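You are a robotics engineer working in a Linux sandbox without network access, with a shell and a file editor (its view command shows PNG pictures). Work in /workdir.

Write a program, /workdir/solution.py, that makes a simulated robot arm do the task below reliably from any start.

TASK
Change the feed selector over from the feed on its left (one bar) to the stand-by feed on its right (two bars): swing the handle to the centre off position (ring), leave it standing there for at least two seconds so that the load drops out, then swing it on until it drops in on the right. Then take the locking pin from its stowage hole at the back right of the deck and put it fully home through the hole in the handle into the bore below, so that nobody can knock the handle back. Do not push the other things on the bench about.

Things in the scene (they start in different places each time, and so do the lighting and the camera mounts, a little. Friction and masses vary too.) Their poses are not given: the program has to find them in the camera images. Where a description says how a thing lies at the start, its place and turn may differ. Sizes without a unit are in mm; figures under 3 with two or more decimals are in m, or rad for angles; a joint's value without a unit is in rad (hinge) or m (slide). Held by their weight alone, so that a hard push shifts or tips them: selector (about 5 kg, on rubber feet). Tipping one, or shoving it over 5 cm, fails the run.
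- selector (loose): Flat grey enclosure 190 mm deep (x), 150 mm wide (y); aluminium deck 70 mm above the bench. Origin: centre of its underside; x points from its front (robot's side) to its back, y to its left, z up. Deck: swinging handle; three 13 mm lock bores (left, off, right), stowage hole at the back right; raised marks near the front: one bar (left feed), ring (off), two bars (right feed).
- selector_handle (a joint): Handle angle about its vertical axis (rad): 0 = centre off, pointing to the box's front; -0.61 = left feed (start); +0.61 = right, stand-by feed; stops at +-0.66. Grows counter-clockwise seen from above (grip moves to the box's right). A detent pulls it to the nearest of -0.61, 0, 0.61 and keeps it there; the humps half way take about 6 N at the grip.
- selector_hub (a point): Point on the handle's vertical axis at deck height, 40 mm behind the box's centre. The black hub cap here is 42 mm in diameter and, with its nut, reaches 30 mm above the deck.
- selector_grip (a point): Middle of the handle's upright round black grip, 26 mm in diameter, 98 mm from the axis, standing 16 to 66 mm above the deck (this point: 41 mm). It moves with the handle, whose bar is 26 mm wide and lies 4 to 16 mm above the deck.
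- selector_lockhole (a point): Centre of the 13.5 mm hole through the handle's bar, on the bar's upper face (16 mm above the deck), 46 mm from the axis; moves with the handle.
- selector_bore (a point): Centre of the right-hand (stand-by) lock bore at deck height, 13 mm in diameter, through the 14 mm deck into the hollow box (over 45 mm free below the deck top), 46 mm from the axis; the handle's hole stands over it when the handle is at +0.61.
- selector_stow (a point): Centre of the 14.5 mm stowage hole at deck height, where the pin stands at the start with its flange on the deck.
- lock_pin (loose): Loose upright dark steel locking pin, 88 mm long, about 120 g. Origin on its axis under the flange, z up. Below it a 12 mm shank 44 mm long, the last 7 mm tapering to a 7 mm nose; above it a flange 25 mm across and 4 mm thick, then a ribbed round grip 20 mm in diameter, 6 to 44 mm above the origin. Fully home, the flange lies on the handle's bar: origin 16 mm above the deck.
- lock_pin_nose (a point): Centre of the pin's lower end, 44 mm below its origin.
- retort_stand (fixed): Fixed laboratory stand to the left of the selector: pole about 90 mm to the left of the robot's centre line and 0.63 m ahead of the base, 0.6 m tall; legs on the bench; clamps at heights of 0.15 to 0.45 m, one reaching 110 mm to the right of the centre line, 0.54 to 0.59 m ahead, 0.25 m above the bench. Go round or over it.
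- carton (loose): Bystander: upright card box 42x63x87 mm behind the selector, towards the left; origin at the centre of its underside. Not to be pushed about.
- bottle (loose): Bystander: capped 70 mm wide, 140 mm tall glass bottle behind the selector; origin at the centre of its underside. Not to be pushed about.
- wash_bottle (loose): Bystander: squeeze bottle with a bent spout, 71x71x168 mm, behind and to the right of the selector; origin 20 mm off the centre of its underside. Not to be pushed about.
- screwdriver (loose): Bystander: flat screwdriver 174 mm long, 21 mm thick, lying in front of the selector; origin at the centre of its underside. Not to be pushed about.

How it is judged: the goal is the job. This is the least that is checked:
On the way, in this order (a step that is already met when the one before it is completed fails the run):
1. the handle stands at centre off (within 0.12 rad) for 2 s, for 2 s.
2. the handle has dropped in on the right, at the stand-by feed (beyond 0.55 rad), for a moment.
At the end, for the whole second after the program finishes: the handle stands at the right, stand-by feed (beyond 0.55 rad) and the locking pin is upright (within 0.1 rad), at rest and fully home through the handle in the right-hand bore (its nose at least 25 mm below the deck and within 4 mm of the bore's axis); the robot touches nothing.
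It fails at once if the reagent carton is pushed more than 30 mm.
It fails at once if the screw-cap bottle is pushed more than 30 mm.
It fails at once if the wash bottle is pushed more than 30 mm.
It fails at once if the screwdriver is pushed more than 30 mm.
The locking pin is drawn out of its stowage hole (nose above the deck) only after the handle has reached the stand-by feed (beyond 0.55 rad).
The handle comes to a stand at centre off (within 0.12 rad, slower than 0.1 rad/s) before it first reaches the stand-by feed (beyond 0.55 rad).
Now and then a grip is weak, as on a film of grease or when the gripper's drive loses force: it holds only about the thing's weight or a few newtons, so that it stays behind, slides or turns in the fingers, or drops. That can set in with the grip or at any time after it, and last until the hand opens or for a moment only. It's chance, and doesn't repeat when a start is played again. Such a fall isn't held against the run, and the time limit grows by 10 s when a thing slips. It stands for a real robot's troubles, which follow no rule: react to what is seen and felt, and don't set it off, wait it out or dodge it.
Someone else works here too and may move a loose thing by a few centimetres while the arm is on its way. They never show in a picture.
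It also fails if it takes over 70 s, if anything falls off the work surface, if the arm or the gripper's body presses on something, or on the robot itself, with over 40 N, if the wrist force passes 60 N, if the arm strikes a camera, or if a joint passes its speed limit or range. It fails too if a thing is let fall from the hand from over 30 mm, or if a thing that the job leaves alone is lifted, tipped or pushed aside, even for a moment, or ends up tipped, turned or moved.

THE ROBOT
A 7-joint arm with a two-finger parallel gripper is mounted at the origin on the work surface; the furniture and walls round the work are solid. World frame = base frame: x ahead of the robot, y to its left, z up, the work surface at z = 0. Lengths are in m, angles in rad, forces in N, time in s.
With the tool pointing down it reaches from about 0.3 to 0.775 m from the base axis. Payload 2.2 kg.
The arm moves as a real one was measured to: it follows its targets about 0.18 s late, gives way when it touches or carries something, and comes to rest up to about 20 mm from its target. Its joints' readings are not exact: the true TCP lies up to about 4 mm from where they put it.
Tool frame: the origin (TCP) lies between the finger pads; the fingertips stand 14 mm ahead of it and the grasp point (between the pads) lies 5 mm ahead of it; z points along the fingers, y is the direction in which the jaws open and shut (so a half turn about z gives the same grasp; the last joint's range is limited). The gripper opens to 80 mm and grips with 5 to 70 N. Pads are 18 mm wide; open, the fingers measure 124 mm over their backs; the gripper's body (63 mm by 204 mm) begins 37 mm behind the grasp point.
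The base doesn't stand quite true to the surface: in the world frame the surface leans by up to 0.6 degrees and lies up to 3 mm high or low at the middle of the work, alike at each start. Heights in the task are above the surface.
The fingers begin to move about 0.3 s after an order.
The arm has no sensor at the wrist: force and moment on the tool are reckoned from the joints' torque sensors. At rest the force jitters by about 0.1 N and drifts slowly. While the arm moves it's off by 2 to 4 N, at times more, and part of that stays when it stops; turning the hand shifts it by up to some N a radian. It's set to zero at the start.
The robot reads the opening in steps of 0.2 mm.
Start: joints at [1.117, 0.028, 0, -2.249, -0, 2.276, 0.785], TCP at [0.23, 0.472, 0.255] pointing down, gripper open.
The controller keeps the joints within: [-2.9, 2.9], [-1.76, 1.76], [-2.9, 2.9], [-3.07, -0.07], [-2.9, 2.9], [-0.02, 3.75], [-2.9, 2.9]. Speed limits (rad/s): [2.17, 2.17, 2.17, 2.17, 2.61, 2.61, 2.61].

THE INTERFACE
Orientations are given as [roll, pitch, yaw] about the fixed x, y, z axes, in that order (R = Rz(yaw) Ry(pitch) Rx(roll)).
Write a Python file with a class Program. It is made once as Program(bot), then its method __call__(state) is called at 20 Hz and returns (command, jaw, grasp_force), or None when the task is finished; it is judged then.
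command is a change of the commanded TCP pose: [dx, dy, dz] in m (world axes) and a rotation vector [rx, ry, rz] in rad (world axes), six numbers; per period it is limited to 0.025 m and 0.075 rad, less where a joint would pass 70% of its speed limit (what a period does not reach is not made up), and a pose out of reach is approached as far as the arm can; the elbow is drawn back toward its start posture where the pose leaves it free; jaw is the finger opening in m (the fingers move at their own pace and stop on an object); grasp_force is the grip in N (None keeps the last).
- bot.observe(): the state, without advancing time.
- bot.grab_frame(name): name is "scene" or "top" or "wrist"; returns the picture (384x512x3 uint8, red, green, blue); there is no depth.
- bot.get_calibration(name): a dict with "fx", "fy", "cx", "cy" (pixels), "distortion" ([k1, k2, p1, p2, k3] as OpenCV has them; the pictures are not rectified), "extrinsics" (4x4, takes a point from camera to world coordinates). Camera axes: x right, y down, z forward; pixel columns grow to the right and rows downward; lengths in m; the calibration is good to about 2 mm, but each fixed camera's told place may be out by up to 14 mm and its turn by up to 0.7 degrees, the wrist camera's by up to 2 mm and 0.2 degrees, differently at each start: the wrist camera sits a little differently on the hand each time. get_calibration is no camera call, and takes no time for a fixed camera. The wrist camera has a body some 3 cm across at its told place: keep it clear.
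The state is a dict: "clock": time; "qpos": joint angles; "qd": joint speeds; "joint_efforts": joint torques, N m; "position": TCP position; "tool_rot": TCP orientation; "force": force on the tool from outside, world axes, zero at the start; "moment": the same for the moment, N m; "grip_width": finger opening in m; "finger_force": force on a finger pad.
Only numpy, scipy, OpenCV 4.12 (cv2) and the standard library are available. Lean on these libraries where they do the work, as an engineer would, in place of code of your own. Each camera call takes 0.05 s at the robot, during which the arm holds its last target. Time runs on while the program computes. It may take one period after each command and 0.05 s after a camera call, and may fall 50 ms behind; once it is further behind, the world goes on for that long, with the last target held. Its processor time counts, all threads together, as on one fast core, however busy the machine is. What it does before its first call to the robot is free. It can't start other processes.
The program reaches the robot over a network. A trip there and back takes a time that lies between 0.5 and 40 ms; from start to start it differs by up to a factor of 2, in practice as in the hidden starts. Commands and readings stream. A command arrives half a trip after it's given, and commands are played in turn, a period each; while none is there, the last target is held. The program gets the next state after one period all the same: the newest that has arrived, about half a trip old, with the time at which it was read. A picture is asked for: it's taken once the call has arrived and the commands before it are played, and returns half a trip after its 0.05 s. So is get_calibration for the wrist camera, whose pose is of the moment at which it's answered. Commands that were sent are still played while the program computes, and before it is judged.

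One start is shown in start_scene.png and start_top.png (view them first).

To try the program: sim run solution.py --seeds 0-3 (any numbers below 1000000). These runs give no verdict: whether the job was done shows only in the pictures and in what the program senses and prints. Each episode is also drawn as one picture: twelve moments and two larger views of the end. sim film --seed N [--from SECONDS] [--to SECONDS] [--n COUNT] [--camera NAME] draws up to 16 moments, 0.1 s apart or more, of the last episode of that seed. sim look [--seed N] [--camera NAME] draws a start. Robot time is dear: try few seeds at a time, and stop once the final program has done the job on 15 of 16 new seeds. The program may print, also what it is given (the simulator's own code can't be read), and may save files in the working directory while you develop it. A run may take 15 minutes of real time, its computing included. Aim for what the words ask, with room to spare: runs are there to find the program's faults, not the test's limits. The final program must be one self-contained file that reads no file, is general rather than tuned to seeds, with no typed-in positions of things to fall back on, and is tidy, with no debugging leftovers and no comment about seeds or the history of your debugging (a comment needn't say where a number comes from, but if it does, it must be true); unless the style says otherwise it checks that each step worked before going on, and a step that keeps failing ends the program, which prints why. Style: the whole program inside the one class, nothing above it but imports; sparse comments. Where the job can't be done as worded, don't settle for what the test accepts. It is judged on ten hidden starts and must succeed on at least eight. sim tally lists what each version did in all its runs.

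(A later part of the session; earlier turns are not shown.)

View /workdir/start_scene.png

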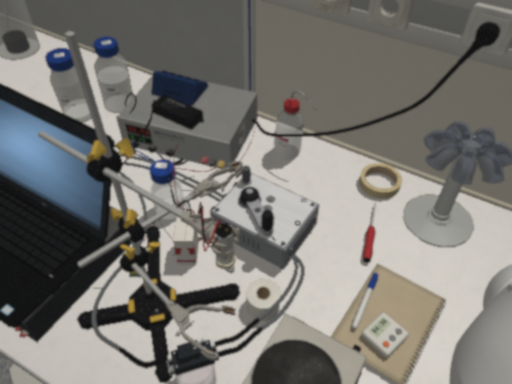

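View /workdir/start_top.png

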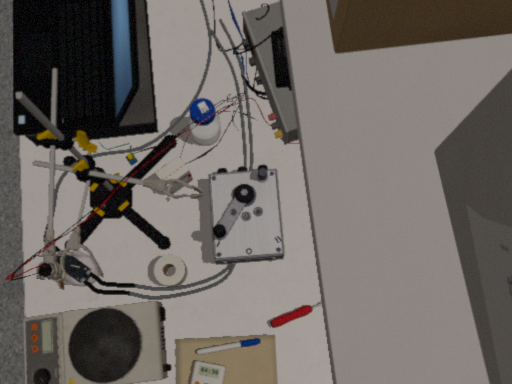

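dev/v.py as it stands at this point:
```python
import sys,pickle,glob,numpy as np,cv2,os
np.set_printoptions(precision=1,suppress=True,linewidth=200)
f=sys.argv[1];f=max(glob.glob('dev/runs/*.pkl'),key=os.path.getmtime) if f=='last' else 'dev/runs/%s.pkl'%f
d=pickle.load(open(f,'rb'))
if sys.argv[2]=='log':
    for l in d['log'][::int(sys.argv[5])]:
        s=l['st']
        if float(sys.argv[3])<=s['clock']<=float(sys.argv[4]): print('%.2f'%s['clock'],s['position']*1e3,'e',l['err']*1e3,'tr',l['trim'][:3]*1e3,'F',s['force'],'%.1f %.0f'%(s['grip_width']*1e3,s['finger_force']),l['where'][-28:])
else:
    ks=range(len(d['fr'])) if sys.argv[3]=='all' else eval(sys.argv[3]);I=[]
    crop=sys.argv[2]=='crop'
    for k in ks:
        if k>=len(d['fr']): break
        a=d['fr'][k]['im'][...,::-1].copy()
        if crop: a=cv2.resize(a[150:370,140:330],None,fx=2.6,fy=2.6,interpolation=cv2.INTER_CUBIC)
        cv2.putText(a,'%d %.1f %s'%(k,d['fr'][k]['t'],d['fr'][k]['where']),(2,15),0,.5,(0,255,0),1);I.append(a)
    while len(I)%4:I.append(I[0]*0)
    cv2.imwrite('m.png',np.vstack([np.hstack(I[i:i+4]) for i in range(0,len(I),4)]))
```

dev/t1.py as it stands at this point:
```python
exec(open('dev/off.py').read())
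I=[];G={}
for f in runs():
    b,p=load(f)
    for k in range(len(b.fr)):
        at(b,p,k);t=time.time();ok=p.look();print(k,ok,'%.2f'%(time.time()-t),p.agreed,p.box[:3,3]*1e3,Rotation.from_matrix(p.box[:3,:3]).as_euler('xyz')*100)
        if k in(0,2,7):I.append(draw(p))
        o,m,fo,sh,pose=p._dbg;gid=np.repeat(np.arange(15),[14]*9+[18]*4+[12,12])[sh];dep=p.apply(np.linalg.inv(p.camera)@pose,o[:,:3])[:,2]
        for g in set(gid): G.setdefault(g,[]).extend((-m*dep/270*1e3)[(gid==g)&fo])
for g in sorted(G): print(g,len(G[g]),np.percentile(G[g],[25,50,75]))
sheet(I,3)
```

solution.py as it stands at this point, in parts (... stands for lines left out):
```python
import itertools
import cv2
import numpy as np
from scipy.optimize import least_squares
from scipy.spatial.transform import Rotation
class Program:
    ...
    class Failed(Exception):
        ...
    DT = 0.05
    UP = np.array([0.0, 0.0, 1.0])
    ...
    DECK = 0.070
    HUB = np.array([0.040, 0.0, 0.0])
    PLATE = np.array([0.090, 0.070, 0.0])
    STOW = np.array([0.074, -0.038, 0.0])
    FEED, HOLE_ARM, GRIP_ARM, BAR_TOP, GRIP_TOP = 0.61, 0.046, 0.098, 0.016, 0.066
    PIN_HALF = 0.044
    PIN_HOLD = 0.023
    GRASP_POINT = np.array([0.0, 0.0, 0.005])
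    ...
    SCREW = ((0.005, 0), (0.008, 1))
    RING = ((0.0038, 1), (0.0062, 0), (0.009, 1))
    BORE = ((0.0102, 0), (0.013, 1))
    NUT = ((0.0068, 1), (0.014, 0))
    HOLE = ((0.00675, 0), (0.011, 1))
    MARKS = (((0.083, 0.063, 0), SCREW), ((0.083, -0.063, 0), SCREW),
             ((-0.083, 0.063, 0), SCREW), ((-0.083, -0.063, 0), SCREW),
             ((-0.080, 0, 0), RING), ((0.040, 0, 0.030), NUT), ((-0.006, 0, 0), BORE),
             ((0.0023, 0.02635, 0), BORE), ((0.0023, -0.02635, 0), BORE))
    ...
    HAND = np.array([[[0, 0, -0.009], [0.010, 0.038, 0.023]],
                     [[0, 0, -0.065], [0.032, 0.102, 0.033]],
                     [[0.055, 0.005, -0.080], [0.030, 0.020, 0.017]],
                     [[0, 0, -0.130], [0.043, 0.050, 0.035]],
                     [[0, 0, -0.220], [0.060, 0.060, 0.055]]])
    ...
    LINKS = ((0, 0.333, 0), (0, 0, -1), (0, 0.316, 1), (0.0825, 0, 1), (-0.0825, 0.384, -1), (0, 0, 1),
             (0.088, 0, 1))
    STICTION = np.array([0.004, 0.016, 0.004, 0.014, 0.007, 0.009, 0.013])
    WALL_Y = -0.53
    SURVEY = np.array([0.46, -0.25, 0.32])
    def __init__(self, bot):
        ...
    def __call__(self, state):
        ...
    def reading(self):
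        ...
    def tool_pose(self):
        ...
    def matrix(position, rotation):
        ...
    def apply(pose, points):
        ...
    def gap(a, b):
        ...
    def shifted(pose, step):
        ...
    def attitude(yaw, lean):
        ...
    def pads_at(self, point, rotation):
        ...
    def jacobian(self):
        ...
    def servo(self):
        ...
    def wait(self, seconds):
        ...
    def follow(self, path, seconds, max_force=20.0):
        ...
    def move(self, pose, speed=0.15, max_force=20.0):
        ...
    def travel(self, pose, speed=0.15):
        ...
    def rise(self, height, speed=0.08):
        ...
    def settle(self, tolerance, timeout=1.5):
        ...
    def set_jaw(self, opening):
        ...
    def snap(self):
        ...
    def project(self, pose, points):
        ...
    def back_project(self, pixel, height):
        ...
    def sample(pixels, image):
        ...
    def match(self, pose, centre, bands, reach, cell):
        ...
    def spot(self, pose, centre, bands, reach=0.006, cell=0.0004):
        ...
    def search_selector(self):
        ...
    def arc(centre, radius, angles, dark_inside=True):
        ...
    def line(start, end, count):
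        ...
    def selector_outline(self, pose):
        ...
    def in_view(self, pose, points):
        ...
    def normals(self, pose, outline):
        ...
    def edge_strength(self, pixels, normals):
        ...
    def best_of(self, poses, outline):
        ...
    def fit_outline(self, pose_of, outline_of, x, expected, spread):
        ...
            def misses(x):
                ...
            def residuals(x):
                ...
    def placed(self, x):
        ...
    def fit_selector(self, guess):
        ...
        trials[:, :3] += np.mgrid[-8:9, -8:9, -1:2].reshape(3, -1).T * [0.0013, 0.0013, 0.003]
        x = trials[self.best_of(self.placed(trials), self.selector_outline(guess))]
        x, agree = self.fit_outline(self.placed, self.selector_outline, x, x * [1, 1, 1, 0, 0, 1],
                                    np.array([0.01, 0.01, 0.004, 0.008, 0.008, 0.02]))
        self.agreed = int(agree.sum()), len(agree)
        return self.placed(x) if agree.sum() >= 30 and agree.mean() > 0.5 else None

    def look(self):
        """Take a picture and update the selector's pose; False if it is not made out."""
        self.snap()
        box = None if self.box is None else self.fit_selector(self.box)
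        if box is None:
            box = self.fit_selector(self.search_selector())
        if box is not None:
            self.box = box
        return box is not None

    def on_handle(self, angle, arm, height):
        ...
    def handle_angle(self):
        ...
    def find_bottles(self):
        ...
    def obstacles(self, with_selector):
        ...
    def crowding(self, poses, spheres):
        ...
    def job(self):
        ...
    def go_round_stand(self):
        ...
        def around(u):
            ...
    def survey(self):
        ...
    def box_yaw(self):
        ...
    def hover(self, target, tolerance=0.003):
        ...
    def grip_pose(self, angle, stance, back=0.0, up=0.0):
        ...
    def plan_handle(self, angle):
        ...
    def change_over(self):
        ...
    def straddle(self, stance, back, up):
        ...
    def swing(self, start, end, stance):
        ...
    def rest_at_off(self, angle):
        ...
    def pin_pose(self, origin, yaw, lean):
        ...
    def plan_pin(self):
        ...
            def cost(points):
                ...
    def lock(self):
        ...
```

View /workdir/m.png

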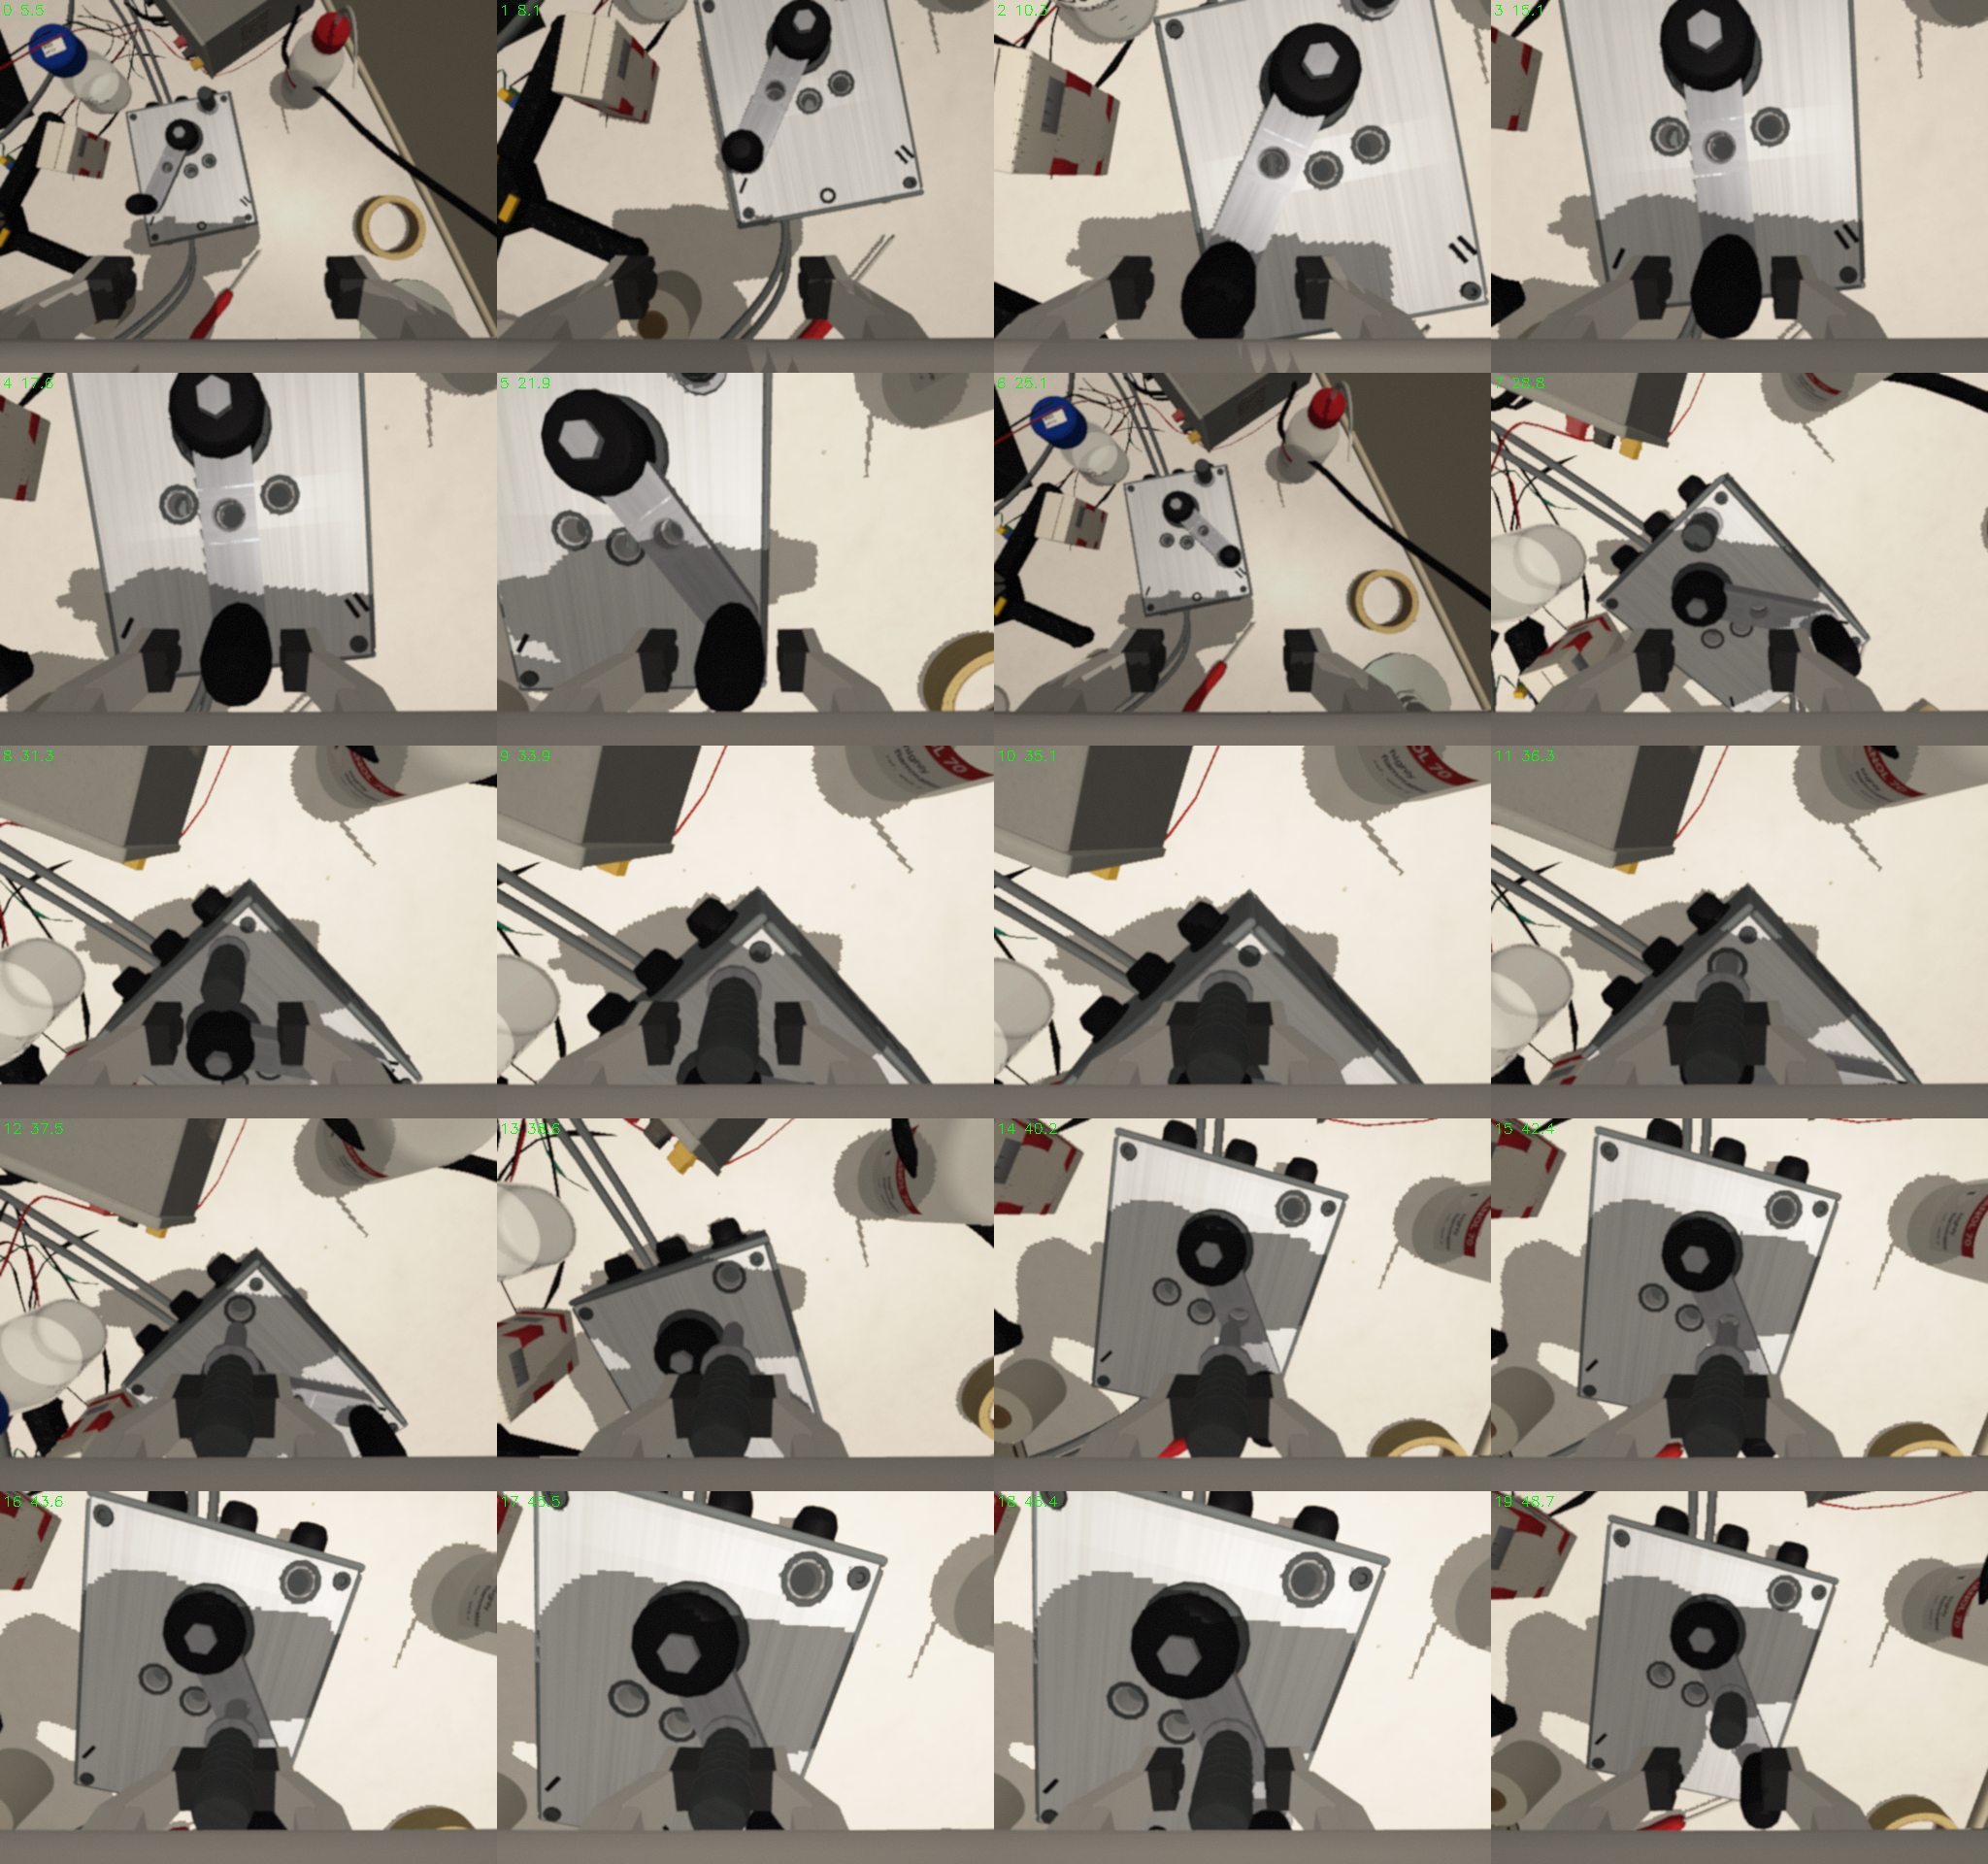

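```bash
cd /workdir; python3 dev/v.py last crop '[8,9,10,11,12,13,14,15,16,17,18,19]'; python3 - <<'E'
import cv2,numpy as np
a=cv2.imread('m.png');cv2.imwrite('m.png',np.clip(a*1.7,0,255).astype('u1'))
E
sim film --seed 10 --from 7.5 --to 12.5 --n 6 --camera top
```

View /workdir/m.png

```text
picture: /workdir/pics/part_1_10.png
```

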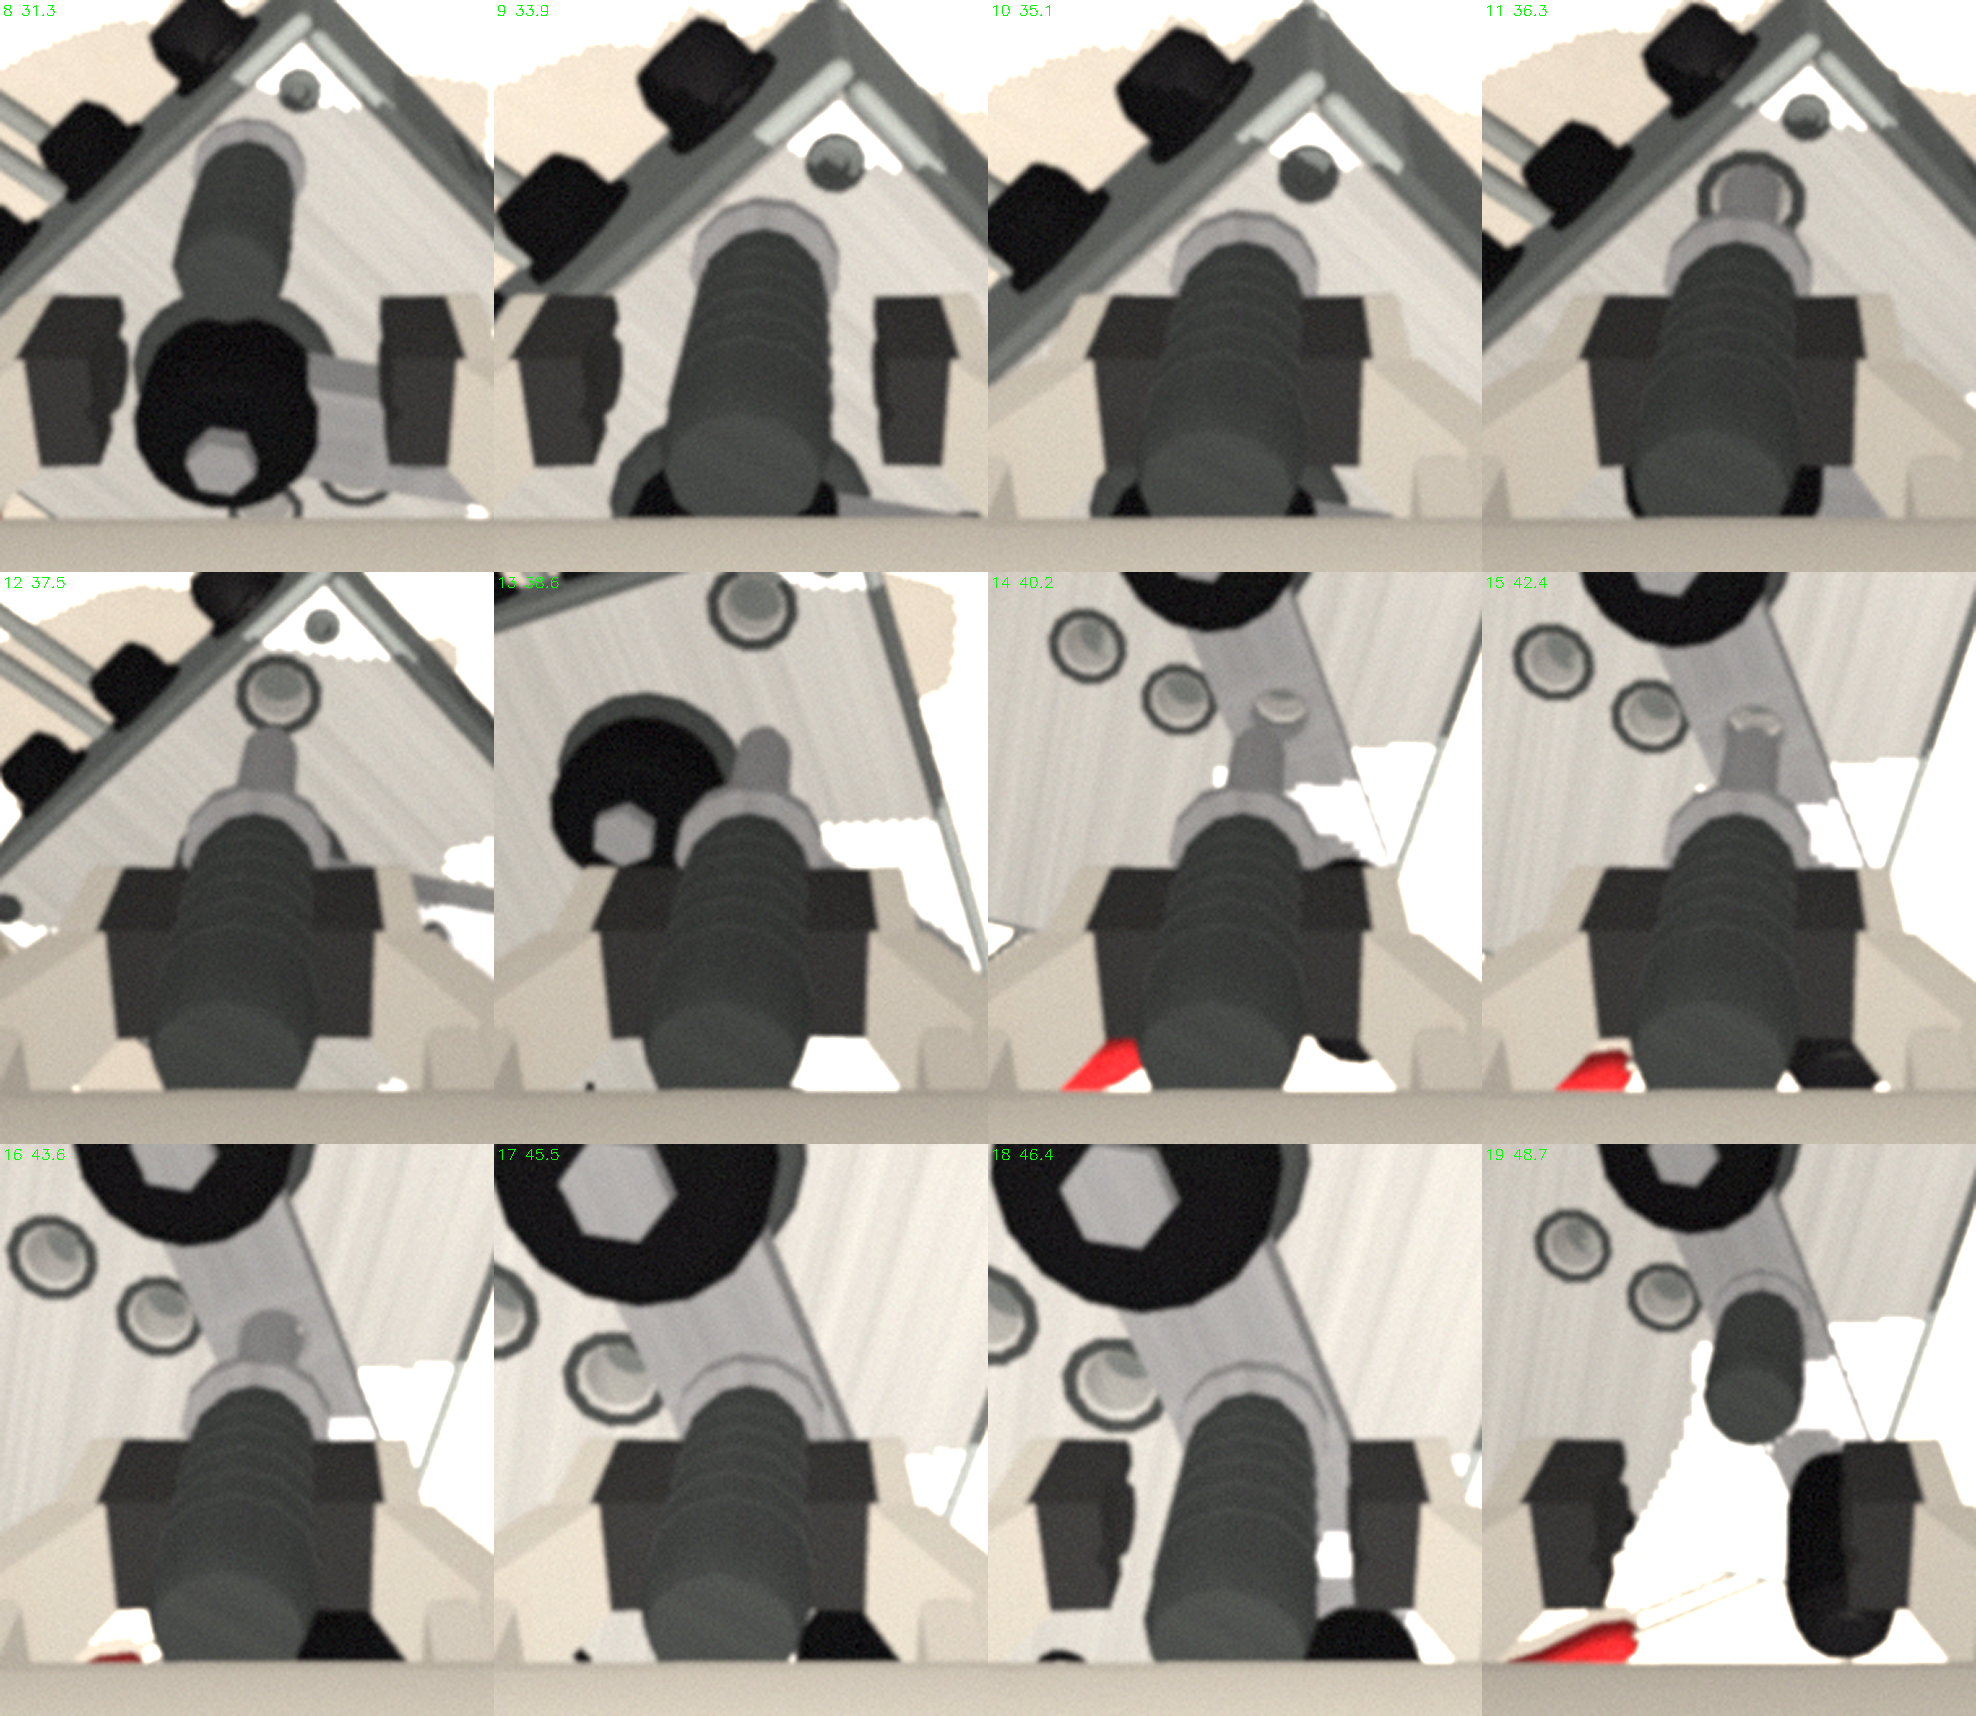

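```bash
cd /workdir; python3 - <<'E'
s=open('solution.py').read()
def rep(a,b):
    global s
    assert a in s,a
    s=s.replace(a,b)
rep('''    def look(self):''','''    def pin_outline(self, pose):
        """The pin's outline as the camera sees it from above."""
        eye = self.apply(np.linalg.inv(pose), self.camera[:3, 3])
        near = np.arctan2(eye[1], eye[0])
        fan = np.linspace(-1.25, 1.25, 15)
        parts = [self.arc([0, 0, 0.005], 0.010, near + fan), self.arc([0, 0, 0.0005], 0.0125, near + fan),
                 self.arc([0, 0, 0.0435], 0.0098, near + np.pi + fan)]
        reach = np.hypot(*eye[:2])
        drop = 0.0065 * eye[2] / max(reach - 0.0125, 0.005)
        stretches = [(0.010, 0.008, 0.042, 12)]
        if self.shank_shows and drop < 0.03:
            stretches.append((0.006, -0.035, -max(drop, 0.022), 6))
            parts.append(self.arc([0, 0, -0.037], 0.006, near + fan))
        for radius, low, high, count in stretches:
            for side in (1, -1):
                angle = near + side * np.arccos(min(radius / reach, 1))
                ends = [[radius * np.cos(angle), radius * np.sin(angle), z] for z in (low, high)]
                parts.append(self.line(*ends[::side], count))
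        return np.vstack(parts)

    def fit_pin(self, hold, steps, counts, spread, shank_shows):
        """Search and fit the pin about the pose hold, whose origin is where the pads take it."""
        def pose_of(x):
            return hold @ self.placed(x) @ self.matrix(-self.PIN_HOLD * self.UP, Rotation.identity())

        self.shank_shows = shank_shows
        trials = np.array(list(itertools.product(*(np.arange(-n, n + 1) for n in counts)))) * steps
        x = trials[self.best_of(pose_of(trials), self.pin_outline(pose_of(np.zeros(6))))]
        x, agree = self.fit_outline(pose_of, self.pin_outline, x, np.zeros(6), np.array(spread))
        self.agreed = int(agree.sum()), len(agree)
        return hold @ self.placed(x) if agree.sum() >= 18 and agree.mean() > 0.4 else None

    def look(self):''')
open('solution.py','w').write(s)
E
cat > dev/t3.py <<'E'
exec(open('dev/off.py').read())
I=[];b,p=load(runs()[-1]);I3=Rotation.identity()
for k in range(7,20):
    at(b,p,k);box=b.fr[k]['box'];t=time.time()
    if k in(7,8,9,18,19):
        o=p.STOW if k<10 else p.on_handle(.61,.046,.016)
        h=box@p.matrix(o+.023*p.UP,I3);r=p.fit_pin(h,[.0012,.0012,0,0,0,0],[7,7,0,0,0,0],[.01,.01,.002,.02,.02,.001],False);ref=h
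    else:
        h=p.hand@p.matrix(p.GRASP_POINT,Rotation.from_euler('x',np.pi));r=p.fit_pin(h,[.0015,.001,.003,0,.04,0],[3,2,3,0,3,0],[.003,.003,.004,.02,.1,.001],k not in (10,17));ref=h
    d=np.linalg.inv(ref)@r if r is not None else np.eye(4)
    print(k,p.agreed,'%.2f'%(time.time()-t),d[:3,3]*1e3,Rotation.from_matrix(d[:3,:3]).as_euler('xyz')*100,'nose',p.apply(d,[0,0,-.067])*1e3)
    I.append(draw(p,2.5,(170,360,160,320)))
    if k==19:
        p.box=box;print('stow',p.apply(np.linalg.inv(box),p.apply(box,p.spot(box,p.STOW,((.011,0),(.014,1)))[0]))*1e3)
sheet(I,5)
E
python3 dev/t3.py
```

View /workdir/m.png

```text
7 (53, 69) 0.01 [ 2.97 -3.86 -1.49] [2.1  0.89 0.  ] nose [  2.37  -2.45 -68.47]
8 (45, 69) 0.02 [ 4.21 -0.17  2.29] [-1.14 -0.33  0.  ] nose [  4.43  -0.93 -64.7 ]
9 (40, 57) 0.02 [ 3.84 -0.95  1.69] [ 0.04 -0.02 -0.  ] nose [  3.86  -0.92 -65.31]
10 (19, 27) 0.06 [0.2  1.92 1.81] [  0.22 -11.07   0.  ] nose [  7.6    2.06 -64.78]
11 (33, 51) 0.09 [0.86 2.01 2.47] [-0.72 -6.49 -0.  ] nose [  5.2    1.53 -64.38]
12 (29, 51) 0.06 [0.8  1.9  1.31] [ 0.05 -2.38  0.  ] nose [  2.4    1.93 -65.67]
13 (31, 51) 0.06 [-0.23  1.77  0.01] [ 0.46 -3.78  0.  ] nose [  2.31   2.08 -66.94]
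14 (34, 51) 0.06 [0.2  1.91 0.54] [ 0.19 -3.28  0.  ] nose [  2.4    2.04 -66.42]
15 (39, 52) 0.06 [1.45 2.32 2.55] [-0.83 -3.08 -0.  ] nose [  3.51   1.76 -64.42]
16 (31, 51) 0.06 [1.87 1.34 2.58] [ 0.74  1.61 -0.  ] nose [  0.79   1.83 -64.41]
17 (19, 26) 0.05 [0.39 2.03 2.27] [  0.2  -11.45   0.  ] nose [  8.05   2.16 -64.29]
18 (37, 54) 0.01 [0.29 0.4  0.86] [ 0.59 -0.27  0.  ] nose [  0.47   0.8  -66.14]
19 (48, 69) 0.01 [-0.06  0.43 -2.73] [ 0.27  2.15 -0.  ] nose [ -1.5    0.61 -69.71]
stow [ 76.78 -41.96   0.  ]
```

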